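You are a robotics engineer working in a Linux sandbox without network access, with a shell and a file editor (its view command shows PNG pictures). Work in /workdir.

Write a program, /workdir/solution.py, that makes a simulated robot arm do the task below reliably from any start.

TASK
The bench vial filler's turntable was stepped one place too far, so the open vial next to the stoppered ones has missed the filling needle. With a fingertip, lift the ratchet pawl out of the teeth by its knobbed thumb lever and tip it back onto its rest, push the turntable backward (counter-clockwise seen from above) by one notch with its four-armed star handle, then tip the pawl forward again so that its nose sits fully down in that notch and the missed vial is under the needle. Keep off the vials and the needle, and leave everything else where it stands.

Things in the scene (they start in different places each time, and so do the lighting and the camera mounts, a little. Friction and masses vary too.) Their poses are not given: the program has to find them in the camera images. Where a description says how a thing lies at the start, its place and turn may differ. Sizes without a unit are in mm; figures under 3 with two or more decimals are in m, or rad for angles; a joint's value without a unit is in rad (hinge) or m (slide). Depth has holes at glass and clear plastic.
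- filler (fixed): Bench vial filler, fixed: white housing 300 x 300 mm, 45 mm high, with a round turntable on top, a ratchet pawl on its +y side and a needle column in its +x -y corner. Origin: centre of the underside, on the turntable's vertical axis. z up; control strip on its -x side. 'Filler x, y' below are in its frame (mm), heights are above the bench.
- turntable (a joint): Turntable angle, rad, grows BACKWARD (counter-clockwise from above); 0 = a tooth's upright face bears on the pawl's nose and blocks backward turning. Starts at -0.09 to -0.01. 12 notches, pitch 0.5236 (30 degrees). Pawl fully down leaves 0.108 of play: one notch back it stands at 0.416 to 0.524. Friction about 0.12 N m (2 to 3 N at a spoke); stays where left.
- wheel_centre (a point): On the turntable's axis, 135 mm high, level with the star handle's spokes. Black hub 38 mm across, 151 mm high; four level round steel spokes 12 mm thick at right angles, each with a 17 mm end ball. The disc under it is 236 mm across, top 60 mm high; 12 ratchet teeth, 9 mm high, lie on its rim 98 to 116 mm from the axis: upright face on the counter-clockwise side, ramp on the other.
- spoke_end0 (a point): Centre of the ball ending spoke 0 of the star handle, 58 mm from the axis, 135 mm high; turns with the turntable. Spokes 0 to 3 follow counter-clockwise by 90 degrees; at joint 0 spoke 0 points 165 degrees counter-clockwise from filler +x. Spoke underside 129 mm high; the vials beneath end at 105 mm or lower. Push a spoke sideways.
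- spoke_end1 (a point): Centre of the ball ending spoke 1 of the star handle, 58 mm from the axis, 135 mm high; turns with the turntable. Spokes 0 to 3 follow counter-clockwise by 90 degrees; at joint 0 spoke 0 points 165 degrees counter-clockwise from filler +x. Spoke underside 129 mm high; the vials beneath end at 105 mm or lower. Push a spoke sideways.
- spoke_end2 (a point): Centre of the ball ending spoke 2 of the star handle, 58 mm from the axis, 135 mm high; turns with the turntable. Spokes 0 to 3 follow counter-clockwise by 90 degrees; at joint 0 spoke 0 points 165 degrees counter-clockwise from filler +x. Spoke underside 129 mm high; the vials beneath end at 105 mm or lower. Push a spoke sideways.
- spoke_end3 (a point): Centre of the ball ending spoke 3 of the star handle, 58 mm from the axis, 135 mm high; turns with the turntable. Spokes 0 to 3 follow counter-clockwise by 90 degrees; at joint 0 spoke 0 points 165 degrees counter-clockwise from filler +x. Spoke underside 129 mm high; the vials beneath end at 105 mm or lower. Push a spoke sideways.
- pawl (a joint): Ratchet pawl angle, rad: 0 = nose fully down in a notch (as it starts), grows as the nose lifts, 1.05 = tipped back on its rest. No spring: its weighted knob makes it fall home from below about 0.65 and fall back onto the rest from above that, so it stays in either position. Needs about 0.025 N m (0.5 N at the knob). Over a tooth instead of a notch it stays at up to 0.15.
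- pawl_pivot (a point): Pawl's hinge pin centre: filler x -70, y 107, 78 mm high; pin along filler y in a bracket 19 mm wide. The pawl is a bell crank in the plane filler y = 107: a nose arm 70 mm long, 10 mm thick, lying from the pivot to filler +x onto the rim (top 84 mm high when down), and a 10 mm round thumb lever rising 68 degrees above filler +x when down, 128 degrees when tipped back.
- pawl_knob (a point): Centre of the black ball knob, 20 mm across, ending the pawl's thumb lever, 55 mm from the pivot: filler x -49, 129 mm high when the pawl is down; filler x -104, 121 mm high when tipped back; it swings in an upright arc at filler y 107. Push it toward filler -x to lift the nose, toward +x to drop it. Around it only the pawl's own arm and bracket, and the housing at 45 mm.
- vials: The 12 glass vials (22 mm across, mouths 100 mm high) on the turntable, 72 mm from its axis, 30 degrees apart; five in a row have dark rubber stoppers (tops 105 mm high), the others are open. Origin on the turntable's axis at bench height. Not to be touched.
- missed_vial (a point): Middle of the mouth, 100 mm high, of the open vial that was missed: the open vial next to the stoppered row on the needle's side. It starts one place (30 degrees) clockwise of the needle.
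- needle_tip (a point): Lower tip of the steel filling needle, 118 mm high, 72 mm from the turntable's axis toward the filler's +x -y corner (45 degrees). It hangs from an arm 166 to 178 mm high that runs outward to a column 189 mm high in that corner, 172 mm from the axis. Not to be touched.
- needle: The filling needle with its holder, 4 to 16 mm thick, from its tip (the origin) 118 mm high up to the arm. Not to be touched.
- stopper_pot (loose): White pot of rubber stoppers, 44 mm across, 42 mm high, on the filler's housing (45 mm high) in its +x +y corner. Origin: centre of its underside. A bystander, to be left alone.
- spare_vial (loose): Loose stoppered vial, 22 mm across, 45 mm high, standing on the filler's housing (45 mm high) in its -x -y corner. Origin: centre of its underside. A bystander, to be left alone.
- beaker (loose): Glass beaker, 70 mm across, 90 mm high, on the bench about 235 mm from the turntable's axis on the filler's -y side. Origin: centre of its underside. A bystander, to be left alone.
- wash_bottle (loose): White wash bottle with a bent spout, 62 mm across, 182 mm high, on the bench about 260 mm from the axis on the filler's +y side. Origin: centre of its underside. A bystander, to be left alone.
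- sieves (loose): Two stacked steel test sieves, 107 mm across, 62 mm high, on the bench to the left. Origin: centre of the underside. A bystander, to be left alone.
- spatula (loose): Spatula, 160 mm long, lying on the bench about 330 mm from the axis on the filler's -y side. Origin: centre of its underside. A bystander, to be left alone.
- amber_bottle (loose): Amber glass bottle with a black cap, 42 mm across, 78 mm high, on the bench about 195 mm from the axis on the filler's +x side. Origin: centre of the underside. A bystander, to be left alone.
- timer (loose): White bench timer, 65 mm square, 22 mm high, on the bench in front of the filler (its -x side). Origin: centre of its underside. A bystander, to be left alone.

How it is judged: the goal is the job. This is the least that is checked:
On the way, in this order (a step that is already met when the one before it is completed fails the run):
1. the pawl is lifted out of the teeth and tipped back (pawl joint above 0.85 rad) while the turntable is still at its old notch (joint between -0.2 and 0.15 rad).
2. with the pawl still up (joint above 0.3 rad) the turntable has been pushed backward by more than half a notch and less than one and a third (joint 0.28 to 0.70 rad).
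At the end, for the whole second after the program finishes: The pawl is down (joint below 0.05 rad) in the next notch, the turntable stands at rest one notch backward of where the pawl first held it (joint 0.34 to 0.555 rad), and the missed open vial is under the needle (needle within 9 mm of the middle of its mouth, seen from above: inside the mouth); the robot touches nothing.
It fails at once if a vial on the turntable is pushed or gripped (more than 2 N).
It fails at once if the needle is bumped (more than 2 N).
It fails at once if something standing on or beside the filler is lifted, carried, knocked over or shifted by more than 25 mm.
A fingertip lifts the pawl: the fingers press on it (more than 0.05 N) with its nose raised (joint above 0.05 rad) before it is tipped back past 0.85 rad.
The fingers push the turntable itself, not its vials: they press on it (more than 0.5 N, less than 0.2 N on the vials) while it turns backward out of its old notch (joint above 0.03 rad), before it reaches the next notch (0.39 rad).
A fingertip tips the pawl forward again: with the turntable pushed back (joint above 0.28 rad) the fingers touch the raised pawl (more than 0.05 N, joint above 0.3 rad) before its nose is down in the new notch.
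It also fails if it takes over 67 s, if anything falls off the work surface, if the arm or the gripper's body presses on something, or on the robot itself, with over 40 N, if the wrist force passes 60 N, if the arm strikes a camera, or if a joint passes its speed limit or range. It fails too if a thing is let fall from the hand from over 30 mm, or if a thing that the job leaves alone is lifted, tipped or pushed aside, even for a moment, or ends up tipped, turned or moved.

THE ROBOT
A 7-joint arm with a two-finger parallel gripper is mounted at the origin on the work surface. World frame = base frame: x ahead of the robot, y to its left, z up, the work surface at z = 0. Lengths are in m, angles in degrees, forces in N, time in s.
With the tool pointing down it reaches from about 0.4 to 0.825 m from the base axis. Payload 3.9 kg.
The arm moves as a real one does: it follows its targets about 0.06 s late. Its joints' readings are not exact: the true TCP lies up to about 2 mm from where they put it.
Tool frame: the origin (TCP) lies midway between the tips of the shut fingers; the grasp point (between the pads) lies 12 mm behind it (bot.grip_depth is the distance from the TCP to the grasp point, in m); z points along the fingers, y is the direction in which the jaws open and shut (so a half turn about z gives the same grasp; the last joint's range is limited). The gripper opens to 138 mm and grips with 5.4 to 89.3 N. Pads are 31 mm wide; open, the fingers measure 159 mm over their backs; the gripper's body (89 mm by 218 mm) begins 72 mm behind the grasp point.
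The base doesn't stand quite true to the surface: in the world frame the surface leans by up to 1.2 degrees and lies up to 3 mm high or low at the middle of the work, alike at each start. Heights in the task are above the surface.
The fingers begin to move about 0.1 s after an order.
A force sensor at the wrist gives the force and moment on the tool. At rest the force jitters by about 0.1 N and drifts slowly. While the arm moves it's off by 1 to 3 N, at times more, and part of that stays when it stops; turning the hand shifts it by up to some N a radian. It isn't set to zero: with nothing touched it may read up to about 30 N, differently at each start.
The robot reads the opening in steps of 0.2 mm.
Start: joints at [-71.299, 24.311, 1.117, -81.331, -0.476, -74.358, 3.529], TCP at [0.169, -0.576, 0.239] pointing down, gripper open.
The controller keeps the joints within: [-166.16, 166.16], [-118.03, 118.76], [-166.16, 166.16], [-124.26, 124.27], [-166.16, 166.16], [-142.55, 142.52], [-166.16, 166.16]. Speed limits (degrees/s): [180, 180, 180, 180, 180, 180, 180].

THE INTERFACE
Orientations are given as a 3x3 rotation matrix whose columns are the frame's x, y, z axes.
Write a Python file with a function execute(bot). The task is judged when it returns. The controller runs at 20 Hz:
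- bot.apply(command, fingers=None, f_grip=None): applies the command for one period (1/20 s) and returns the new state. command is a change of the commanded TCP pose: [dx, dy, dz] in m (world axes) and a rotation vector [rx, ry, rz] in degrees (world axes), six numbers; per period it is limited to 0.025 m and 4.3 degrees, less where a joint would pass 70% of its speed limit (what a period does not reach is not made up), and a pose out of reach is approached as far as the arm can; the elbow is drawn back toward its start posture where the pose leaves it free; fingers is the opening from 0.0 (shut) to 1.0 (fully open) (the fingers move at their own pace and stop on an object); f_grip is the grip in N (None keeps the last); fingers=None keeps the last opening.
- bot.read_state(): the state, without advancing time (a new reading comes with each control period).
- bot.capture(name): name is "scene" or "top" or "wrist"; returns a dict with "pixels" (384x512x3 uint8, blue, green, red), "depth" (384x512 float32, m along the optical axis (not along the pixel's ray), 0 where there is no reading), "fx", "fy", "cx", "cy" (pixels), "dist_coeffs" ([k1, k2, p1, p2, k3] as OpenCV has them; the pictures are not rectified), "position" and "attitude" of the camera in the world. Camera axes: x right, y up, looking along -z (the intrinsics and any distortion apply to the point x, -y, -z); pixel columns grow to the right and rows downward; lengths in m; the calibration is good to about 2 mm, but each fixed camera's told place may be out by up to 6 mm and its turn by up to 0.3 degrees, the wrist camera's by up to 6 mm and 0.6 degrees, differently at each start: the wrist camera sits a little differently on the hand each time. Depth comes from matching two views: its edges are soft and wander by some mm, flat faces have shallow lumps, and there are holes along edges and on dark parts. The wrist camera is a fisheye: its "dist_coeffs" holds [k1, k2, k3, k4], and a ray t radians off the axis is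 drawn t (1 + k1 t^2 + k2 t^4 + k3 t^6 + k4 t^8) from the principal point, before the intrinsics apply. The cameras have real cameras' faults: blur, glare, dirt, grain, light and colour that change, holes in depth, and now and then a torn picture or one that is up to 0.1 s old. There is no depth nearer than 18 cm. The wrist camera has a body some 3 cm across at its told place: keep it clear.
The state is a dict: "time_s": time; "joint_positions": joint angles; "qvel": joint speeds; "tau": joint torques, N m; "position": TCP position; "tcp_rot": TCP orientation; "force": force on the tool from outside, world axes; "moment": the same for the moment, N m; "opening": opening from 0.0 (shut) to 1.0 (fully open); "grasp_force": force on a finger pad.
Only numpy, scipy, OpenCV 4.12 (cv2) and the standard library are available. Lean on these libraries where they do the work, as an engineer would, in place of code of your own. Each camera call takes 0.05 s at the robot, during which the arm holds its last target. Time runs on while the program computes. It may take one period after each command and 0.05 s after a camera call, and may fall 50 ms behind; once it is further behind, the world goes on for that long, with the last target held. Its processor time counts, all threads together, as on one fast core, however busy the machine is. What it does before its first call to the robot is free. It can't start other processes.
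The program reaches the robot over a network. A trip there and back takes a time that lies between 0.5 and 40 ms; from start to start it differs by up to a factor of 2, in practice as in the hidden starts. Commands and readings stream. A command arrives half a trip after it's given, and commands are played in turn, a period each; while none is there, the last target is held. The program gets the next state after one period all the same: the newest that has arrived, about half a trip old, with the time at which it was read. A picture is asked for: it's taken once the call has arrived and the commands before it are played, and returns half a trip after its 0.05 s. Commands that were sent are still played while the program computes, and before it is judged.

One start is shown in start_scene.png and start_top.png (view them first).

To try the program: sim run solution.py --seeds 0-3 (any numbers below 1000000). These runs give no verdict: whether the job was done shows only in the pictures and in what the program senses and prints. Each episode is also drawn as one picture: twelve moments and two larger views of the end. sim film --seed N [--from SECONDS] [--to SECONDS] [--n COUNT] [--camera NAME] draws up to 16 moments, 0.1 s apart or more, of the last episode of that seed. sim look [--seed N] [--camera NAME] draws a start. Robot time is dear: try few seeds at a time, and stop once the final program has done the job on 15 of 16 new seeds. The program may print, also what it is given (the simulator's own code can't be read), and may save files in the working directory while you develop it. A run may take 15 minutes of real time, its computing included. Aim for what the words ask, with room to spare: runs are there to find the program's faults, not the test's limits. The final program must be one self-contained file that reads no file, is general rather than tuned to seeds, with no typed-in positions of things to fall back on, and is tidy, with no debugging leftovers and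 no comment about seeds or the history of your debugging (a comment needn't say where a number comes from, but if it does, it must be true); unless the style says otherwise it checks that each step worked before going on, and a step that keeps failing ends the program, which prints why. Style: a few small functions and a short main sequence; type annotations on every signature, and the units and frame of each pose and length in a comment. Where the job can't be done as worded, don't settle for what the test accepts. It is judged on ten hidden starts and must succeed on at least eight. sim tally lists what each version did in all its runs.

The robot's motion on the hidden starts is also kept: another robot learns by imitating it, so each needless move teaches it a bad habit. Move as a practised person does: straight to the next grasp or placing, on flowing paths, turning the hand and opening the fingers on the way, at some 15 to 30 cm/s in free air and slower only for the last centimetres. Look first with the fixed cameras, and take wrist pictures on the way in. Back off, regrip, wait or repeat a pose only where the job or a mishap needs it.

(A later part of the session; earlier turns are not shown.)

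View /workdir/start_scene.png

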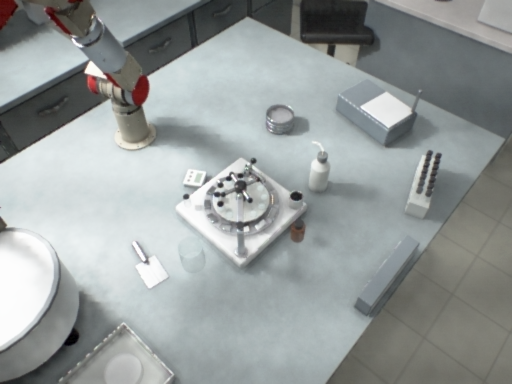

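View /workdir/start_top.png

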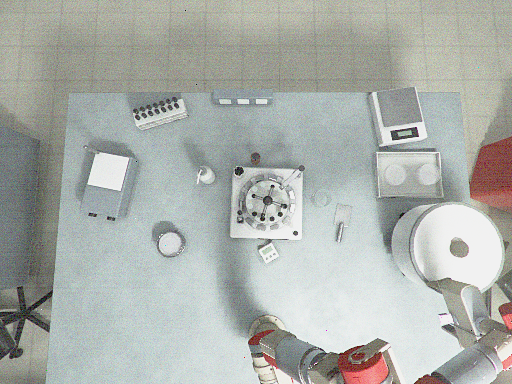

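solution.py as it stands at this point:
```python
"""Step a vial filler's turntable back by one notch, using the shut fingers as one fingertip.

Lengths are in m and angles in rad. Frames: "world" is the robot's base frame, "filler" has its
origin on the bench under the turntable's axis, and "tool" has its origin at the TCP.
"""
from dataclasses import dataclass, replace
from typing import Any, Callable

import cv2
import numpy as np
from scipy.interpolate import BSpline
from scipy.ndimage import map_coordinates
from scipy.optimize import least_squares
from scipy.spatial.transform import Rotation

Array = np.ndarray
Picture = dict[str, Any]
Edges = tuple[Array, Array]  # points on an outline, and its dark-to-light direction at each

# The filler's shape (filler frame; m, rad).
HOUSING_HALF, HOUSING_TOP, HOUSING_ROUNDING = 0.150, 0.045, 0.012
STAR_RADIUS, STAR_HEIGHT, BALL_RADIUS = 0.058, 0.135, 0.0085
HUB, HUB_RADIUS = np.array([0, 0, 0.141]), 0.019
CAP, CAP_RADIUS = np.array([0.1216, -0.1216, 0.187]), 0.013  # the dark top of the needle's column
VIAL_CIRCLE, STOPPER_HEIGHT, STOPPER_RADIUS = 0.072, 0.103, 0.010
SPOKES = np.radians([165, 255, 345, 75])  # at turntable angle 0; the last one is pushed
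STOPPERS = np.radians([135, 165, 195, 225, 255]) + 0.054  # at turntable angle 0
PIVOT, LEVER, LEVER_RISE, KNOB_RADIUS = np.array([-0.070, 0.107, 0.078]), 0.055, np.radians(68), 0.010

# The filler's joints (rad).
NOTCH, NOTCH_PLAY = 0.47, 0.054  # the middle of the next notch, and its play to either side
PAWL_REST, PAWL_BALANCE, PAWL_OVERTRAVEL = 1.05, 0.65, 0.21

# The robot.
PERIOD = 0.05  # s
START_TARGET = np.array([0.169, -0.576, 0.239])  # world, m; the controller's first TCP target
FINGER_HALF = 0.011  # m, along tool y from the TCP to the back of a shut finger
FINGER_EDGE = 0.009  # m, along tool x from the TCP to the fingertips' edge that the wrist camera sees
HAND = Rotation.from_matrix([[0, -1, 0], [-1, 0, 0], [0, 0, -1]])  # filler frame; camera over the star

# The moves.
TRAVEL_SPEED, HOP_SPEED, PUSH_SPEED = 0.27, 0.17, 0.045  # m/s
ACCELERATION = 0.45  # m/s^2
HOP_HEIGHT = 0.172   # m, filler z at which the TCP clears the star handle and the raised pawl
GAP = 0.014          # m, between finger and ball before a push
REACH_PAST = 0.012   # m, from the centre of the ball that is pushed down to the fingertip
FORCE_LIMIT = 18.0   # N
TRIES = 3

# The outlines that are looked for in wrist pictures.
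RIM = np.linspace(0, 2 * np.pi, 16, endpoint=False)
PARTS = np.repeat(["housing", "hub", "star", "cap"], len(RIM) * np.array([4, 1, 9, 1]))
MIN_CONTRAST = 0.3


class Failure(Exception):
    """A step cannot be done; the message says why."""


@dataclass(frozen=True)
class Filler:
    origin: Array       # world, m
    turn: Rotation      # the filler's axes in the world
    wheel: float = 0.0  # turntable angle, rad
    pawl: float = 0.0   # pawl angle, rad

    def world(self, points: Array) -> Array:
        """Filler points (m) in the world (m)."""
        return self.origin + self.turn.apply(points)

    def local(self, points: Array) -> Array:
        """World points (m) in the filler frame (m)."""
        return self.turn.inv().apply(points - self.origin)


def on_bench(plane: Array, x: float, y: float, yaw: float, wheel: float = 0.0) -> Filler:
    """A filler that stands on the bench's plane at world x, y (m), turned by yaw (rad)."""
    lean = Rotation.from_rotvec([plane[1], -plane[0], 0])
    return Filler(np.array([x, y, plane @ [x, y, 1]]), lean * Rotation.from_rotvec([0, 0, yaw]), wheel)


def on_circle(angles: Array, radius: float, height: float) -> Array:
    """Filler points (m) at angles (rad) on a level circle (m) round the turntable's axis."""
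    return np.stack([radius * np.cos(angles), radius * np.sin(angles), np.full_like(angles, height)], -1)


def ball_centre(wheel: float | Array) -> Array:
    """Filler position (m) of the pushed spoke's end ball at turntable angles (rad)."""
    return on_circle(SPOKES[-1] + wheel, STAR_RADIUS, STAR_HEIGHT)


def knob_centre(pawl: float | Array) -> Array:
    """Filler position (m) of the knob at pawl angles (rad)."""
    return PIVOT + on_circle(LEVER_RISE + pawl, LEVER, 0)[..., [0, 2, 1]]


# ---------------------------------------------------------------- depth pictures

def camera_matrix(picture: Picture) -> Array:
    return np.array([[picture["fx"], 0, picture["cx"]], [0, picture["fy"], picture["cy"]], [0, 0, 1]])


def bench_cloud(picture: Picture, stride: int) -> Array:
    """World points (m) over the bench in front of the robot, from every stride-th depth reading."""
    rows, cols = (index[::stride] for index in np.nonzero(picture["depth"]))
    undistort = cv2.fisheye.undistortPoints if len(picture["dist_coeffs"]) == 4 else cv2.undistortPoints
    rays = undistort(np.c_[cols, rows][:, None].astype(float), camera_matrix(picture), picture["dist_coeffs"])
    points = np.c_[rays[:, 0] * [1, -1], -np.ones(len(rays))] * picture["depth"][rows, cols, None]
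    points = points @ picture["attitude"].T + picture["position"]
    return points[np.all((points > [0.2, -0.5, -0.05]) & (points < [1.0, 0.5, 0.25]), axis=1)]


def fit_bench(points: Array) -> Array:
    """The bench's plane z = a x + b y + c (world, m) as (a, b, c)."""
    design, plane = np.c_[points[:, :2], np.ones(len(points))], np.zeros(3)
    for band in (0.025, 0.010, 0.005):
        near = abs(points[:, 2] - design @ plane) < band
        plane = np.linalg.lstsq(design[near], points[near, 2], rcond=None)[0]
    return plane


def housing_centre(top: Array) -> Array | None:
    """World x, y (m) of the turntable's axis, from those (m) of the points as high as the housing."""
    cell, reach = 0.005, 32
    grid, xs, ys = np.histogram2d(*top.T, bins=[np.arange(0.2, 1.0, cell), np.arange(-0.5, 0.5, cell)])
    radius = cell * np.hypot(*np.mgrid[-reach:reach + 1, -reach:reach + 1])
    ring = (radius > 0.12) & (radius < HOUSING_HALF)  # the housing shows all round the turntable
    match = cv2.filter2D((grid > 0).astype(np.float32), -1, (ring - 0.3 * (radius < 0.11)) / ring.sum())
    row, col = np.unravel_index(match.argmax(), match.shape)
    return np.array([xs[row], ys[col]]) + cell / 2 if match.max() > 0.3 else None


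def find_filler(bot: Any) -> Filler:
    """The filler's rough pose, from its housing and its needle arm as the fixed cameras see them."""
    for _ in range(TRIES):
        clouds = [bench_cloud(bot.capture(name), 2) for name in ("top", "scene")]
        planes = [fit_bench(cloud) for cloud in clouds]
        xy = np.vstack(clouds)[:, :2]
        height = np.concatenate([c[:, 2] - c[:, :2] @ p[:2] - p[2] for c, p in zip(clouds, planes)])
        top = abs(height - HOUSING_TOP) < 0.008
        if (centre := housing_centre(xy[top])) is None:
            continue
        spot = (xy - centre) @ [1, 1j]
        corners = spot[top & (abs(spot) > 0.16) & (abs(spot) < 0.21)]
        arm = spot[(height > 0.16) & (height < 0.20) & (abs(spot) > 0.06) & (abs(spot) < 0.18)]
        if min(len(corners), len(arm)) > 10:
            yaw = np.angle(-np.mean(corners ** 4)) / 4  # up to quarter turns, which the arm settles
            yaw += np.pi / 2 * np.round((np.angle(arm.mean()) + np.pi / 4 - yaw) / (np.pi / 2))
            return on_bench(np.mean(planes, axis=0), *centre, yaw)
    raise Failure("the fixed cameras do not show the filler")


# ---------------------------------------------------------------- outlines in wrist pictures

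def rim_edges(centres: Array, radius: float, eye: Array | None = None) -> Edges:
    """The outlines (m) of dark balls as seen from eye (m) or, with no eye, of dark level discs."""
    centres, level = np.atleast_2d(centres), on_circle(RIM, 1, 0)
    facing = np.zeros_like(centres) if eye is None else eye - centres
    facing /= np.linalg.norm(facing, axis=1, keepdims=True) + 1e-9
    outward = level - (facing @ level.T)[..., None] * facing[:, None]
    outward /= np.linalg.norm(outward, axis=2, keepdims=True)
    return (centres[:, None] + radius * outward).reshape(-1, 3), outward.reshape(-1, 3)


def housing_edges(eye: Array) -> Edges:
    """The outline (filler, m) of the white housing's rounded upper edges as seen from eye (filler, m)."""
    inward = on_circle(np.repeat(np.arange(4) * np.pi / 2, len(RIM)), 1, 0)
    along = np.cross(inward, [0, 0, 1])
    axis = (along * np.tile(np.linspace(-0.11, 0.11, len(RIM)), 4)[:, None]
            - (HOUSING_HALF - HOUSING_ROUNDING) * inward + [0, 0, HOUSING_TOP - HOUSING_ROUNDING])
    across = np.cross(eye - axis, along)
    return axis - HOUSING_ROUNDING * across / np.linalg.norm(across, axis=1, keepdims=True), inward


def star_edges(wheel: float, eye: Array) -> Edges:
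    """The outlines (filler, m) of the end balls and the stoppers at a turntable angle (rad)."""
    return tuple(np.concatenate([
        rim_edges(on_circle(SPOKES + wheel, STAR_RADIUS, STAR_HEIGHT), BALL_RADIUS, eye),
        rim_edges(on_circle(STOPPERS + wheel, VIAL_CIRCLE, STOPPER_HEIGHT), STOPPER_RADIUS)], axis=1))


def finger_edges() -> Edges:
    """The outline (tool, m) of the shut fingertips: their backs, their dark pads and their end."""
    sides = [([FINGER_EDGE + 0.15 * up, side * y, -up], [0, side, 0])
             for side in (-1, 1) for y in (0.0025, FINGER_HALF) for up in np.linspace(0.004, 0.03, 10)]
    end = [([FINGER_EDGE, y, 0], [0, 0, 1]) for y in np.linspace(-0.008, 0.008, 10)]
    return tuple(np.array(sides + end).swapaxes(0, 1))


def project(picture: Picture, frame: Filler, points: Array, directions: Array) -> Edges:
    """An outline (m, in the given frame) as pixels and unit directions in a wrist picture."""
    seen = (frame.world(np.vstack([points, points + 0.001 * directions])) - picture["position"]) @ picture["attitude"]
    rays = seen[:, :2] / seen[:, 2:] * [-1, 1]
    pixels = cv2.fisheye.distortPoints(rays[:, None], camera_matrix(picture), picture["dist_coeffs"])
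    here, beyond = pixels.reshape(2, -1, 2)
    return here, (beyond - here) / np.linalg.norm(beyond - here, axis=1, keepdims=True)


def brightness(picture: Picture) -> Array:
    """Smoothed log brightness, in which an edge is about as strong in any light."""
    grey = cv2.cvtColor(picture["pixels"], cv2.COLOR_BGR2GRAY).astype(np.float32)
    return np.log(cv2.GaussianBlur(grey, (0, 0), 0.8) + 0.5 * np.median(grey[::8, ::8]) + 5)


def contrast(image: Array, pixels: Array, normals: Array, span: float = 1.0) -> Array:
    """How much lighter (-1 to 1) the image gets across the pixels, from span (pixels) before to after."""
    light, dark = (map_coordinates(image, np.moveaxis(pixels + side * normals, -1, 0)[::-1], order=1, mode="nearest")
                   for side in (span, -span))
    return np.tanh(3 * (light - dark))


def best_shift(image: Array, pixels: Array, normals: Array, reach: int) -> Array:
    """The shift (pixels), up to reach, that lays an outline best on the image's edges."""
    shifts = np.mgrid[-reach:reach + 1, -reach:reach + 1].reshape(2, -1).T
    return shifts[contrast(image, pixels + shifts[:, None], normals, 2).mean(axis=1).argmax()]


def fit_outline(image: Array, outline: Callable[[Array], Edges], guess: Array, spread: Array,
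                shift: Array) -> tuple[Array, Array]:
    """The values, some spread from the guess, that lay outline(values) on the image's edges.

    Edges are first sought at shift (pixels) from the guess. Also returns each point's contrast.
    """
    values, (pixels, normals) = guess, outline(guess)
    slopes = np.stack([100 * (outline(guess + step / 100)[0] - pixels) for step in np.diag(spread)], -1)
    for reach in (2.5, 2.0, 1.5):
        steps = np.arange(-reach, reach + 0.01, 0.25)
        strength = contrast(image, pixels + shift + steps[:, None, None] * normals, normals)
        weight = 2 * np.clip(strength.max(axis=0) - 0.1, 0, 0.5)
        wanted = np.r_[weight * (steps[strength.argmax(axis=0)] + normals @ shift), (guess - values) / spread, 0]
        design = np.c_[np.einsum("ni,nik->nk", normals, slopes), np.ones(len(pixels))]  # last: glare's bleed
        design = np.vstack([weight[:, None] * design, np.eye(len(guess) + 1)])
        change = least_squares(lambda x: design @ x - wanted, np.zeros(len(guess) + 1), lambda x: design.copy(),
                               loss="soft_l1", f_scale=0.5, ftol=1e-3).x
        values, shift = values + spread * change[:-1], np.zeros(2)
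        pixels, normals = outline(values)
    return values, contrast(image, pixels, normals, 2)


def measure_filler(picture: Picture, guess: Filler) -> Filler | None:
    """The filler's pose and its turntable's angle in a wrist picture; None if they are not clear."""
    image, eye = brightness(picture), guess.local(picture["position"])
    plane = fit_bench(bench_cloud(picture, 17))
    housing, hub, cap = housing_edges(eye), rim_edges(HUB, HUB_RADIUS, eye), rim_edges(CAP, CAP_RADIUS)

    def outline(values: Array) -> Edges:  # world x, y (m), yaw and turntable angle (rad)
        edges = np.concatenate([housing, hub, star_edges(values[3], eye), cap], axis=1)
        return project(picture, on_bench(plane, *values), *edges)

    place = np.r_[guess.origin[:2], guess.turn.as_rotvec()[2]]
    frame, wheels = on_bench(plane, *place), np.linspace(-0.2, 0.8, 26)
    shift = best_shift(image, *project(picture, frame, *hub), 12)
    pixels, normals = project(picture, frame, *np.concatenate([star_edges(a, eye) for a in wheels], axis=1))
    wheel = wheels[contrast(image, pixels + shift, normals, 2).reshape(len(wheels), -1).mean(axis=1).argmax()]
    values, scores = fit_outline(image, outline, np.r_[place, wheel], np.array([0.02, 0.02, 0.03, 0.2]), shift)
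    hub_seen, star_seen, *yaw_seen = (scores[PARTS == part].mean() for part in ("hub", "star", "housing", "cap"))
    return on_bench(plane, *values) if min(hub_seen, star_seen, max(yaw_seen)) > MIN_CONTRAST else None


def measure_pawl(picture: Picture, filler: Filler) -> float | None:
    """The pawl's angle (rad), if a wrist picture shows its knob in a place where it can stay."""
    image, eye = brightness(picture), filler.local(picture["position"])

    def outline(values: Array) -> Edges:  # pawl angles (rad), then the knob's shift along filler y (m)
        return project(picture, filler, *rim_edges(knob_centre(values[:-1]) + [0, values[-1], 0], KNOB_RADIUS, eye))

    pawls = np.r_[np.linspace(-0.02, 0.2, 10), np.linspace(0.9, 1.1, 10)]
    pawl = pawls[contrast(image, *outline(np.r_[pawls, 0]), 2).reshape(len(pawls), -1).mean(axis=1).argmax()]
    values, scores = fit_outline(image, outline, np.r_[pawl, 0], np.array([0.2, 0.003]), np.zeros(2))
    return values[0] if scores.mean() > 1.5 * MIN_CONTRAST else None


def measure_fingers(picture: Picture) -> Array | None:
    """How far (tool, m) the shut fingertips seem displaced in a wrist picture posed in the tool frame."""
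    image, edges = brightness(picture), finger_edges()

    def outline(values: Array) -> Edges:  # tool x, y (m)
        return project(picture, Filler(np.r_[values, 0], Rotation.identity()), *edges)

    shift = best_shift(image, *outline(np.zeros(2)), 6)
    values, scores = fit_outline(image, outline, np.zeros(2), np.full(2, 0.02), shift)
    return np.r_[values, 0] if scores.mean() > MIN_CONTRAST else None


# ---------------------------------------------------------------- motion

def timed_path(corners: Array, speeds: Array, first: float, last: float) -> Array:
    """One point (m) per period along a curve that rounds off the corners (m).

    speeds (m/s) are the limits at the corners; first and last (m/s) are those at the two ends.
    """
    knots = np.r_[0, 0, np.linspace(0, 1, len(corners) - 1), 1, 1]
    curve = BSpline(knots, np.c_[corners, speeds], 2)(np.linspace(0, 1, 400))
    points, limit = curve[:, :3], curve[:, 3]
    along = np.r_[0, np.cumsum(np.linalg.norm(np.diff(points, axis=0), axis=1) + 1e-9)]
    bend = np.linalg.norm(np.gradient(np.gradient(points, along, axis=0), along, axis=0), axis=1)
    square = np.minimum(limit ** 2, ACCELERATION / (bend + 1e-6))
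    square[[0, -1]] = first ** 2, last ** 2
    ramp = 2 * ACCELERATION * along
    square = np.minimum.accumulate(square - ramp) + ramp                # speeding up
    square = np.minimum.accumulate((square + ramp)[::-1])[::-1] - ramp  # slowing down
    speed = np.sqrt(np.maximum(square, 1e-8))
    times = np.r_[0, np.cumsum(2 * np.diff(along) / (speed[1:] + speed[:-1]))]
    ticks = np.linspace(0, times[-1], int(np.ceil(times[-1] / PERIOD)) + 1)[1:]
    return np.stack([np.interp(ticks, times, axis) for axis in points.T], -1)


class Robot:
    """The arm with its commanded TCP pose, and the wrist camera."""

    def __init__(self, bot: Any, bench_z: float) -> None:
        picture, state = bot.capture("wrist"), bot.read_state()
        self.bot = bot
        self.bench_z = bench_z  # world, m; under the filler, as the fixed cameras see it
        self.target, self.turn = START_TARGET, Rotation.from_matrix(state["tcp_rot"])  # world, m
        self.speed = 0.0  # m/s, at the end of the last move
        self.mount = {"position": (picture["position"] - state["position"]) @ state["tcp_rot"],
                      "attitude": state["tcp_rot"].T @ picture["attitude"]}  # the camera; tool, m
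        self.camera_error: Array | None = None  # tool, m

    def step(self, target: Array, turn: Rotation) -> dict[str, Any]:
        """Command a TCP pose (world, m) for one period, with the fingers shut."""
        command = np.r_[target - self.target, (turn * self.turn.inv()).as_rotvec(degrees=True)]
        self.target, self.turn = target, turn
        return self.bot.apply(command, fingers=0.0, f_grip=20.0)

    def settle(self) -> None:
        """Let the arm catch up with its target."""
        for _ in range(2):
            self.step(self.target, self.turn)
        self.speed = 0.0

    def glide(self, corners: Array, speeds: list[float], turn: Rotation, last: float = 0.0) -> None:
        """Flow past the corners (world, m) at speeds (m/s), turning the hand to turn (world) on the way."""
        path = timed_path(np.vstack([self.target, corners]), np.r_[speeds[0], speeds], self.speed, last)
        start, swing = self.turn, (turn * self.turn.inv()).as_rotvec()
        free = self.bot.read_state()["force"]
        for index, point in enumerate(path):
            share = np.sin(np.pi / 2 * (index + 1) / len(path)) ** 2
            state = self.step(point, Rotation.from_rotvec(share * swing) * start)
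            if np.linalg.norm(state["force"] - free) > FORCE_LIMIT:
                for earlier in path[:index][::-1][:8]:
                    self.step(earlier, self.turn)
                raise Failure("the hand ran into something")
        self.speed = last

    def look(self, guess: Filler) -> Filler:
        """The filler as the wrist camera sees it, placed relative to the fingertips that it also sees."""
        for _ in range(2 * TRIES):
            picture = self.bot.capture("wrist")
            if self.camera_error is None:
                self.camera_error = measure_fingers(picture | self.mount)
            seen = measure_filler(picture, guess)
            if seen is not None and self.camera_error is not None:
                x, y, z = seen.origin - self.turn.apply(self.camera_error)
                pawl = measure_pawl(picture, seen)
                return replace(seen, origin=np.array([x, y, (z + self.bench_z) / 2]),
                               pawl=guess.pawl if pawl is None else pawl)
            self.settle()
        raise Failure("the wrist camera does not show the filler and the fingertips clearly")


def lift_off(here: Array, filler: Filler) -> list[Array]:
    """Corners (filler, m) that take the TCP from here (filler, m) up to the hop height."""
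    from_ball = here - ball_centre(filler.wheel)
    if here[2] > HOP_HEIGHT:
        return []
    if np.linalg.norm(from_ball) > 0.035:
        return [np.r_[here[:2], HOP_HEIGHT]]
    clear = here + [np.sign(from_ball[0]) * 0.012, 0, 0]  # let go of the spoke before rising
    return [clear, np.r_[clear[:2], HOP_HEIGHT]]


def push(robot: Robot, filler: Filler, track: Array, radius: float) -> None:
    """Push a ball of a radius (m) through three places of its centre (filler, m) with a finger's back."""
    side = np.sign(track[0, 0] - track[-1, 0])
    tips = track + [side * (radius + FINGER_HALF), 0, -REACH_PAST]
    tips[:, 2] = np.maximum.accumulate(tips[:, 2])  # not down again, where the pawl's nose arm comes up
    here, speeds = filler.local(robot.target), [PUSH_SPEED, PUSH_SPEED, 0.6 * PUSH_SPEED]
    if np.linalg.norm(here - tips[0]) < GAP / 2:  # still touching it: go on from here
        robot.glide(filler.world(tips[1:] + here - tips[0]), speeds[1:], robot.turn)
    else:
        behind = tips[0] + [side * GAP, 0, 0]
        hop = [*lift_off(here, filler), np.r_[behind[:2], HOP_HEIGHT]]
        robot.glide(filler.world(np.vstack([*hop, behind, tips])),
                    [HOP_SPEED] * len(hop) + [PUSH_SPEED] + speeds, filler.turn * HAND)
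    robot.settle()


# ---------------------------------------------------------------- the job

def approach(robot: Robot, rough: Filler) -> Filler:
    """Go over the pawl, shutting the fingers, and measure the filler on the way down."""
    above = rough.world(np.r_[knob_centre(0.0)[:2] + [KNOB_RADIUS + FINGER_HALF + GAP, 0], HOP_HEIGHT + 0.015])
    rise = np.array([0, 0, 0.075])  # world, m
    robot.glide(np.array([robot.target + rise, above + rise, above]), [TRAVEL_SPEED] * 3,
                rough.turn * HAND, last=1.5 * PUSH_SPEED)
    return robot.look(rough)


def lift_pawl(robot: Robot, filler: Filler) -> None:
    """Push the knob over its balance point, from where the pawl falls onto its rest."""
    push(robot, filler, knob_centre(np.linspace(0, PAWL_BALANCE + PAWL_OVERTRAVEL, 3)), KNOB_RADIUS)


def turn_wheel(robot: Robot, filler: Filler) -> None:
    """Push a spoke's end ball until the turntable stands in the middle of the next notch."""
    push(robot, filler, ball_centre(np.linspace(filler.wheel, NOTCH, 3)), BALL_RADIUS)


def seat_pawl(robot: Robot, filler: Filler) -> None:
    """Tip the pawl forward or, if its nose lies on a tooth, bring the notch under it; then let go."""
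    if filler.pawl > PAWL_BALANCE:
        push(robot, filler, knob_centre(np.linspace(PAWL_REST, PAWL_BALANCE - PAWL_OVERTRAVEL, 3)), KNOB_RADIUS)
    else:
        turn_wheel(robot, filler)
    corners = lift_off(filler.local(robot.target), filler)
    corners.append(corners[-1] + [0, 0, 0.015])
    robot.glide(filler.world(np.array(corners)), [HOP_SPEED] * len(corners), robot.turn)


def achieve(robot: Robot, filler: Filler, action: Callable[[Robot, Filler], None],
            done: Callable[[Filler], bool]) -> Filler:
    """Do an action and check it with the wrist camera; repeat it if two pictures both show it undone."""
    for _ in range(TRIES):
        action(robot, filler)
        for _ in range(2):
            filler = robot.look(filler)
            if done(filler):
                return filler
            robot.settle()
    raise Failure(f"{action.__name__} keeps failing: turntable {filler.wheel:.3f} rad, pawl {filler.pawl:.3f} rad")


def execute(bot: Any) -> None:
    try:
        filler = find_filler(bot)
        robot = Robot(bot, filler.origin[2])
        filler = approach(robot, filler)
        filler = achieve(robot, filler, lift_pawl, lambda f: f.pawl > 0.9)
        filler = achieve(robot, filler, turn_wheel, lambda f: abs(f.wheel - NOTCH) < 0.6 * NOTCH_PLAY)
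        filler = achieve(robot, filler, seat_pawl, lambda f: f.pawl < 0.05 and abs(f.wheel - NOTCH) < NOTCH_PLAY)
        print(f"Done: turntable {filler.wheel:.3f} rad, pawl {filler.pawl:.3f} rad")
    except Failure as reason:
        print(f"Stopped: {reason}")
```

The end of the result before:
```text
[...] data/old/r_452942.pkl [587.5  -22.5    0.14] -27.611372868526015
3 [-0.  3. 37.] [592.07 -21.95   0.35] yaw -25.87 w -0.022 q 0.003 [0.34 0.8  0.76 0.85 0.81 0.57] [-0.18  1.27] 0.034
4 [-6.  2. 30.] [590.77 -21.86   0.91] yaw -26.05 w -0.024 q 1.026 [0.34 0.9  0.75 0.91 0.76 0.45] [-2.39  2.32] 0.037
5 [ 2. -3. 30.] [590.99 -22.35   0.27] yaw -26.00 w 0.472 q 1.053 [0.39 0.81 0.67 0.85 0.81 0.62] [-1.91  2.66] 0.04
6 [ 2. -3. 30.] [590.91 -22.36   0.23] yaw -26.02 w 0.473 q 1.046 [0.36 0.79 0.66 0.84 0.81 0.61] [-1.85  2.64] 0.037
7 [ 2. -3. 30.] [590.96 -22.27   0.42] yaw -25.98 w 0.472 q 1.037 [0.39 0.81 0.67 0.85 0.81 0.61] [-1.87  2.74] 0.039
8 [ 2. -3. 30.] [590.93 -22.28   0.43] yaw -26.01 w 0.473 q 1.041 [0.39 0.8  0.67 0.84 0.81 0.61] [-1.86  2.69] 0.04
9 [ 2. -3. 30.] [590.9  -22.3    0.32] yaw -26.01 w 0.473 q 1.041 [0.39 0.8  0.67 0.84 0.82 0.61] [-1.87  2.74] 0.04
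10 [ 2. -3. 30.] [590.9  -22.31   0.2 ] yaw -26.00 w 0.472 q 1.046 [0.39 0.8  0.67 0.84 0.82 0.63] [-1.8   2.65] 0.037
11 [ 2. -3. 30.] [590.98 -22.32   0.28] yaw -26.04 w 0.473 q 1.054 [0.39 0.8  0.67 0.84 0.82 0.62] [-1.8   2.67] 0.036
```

```bash
cd /workdir; python3 - <<'E'
s=open('solution.py').read()
a=s.index('@dataclass'); b=s.index('def on_bench')
s=s[:a]+'''@dataclass(frozen=True)
class Frame:
    origin: Array   # world, m
    turn: Rotation  # its axes in the world

    def world(self, points: Array) -> Array:
        """Points (m) of this frame in the world (m)."""
        return self.origin + self.turn.apply(points)

    def local(self, points: Array) -> Array:
        """World points (m) in this frame (m)."""
        return self.turn.inv().apply(points - self.origin)


@dataclass(frozen=True)
class Filler(Frame):
    wheel: float = 0.0  # turntable angle, rad
    pawl: float = 0.0   # pawl angle, rad


'''+s[b:]
s=s.replace("frame: Filler, points","frame: Frame, points").replace("Filler(np.r_[values, 0], Rot","Frame(np.r_[values, 0], Rot")
s=s.replace("np.full(2, 0.02), shift)\n    return np.r_[values, 0] if scores.mean() > MIN_CONTRAST else None","np.full(2, 0.01), shift)\n    return np.r_[values, 0] if scores.mean() > MIN_CONTRAST and np.linalg.norm(values) < 0.012 else None")
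open('solution.py','w').write(s)
E
mv data/r_* data/old/; cat solution.py devtail.py > dev.py; sim run dev.py --seeds 3-6
```

```text
seed 3: ran (14.7 s)
  peaks (forces smoothed over 0.04 s; joint_speed as a share of its limit): {'wrist_N': 7.45, 'joint_speed': 0.21}
  printed:
    t=3.80 n=1 o=[591.9 -13.    0.8] yaw=10.2 w=-0.078 q=0.007 tcp=[-12.2 102.1 195.1] cmd=[-15.   98.8 187.5] gap=-40.1
      rough [592.5 -22.5   1.9] 10.6 err [ 4.6 -0.3  0. ]
    t=6.16 n=1 o=[591.5 -13.6   1.2] yaw=10.1 w=-0.081 q=1.059 tcp=[-76.  107.5 120.2] cmd=[-73.8 107.4 120.6] gap=-103.9
    t=9.12 n=1 o=[591.3 -13.8   1. ] yaw=10.1 w=0.497 q=1.073 tcp=[  6.4  55.8 123. ] cmd=[  7.7  56.9 123.2] gap=11.4
    t=13.39 n=1 o=[592.4 -13.2   1.2] yaw=10.2 w=0.492 q=0.007 tcp=[-95.4 107.  185.3] cmd=[-95.1 106.7 186.8] gap=-90.7
    Done: turntable 0.492 rad, pawl 0.007 rad
    data/r_460016.pkl J7max 97.0
seed 4: ran (6.27 s)
  peaks (forces smoothed over 0.04 s; joint_speed as a share of its limit): {'wrist_N': 1.78, 'joint_speed': 0.28}
  printed:
    Stopped: the wrist camera does not show the filler and the fingertips clearly
    data/r_436601.pkl J7max 128.0
seed 5: ran (17.7 s, 0.06 s of it while the program computed)
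  peaks (forces smoothed over 0.04 s; joint_speed as a share of its limit): {'wrist_N': 10.63, 'joint_speed': 0.26}
  printed:
    t=4.10 n=1 o=[659.5  21.5  -1.8] yaw=-16.5 w=-0.080 q=0.003 tcp=[-13.5 101.8 194.5] cmd=[-14.   98.4 187.8] gap=-41.4
      rough [657.5  12.5  -0.8] -16.2 err [9.1 0.8 0. ]
    t=6.47 n=1 o=[658.8  21.   -1.9] yaw=-16.5 w=-0.086 q=1.040 tcp=[-74.6 107.6 120.8] cmd=[-73.6 107.7 121.1] gap=-102.9
    t=9.43 n=1 o=[659.4  20.8  -1.9] yaw=-16.5 w=0.519 q=1.043 tcp=[  5.6  55.9 122.8] cmd=[  6.9  56.7 123. ] gap=11.9
    t=9.59 n=1 o=[659.4  21.   -1.9] yaw=-16.5 w=0.520 q=1.051 tcp=[  5.9  55.6 122.9] cmd=[  6.9  56.6 122.9] gap=12.2
    t=11.80 n=1 o=[659.1  20.6  -1.9] yaw=-16.3 w=0.512 q=1.313 tcp=[-33.   56.2 121.8] cmd=[-31.   57.3 123. ] gap=-27.2
    t=11.97 n=1 o=[659.1  20.7  -1.9] yaw=-16.4 w=0.514 q=1.309 tcp=[-33.1  56.1 121.9] cmd=[-31.1  57.2 123. ] gap=-27.2
    t=12.38 n=1 o=[659.3  20.7  -1.8] yaw=-16.3 w=0.442 q=1.216 tcp=[-28.7  57.6 122.2] cmd=[-28.8  57.8 122.9] gap=-26.8
    t=16.34 n=1 o=[658.9  20.8  -1.8] yaw=-16.3 w=0.425 q=0.001 tcp=[-94.1 107.1 185.7] cmd=[-93.7 106.9 187.1] gap=-93.1
    Done: turntable 0.425 rad, pawl 0.001 rad
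    data/r_445444.pkl J7max 126.0
seed 6: ran (14.63 s)
  peaks (forces smoothed over 0.04 s; joint_speed as a share of its limit): {'wrist_N': 8.31, 'joint_speed': 0.24}
  printed:
    t=3.82 n=1 o=[650.9 -74.5   1.6] yaw=-6.5 w=-0.006 q=0.008 tcp=[-14.2 108.5 195.3] cmd=[-15.4 105.2 185.7] gap=-38.0
      rough [647.5 -77.5   1.1] -7.2 err [1.1 1.8 0. ]
    t=6.18 n=1 o=[650.1 -74.7   1.8] yaw=-6.6 w=-0.012 q=1.050 tcp=[-75.5 107.  120.5] cmd=[-73.5 107.2 120.8] gap=-99.7
    t=9.06 n=1 o=[650.1 -75.2   1.7] yaw=-6.4 w=0.491 q=1.043 tcp=[  6.3  56.1 123. ] cmd=[  7.5  57.2 123.2] gap=11.0
    t=13.32 n=1 o=[650.7 -74.4   1.9] yaw=-6.4 w=0.486 q=0.003 tcp=[-94.7 105.9 185.5] cmd=[-94.4 106.2 186.8] gap=-90.3
    Done: turntable 0.486 rad, pawl 0.003 rad
    data/r_472620.pkl J7max 108.0
seed 3 drawn, picture: /workdir/pics/film_14_3.png
seed 4 drawn, picture: /workdir/pics/film_14_4.png
seed 5 drawn, picture: /workdir/pics/film_14_5.png
seed 6 drawn, picture: /workdir/pics/film_14_6.png
4 run
```

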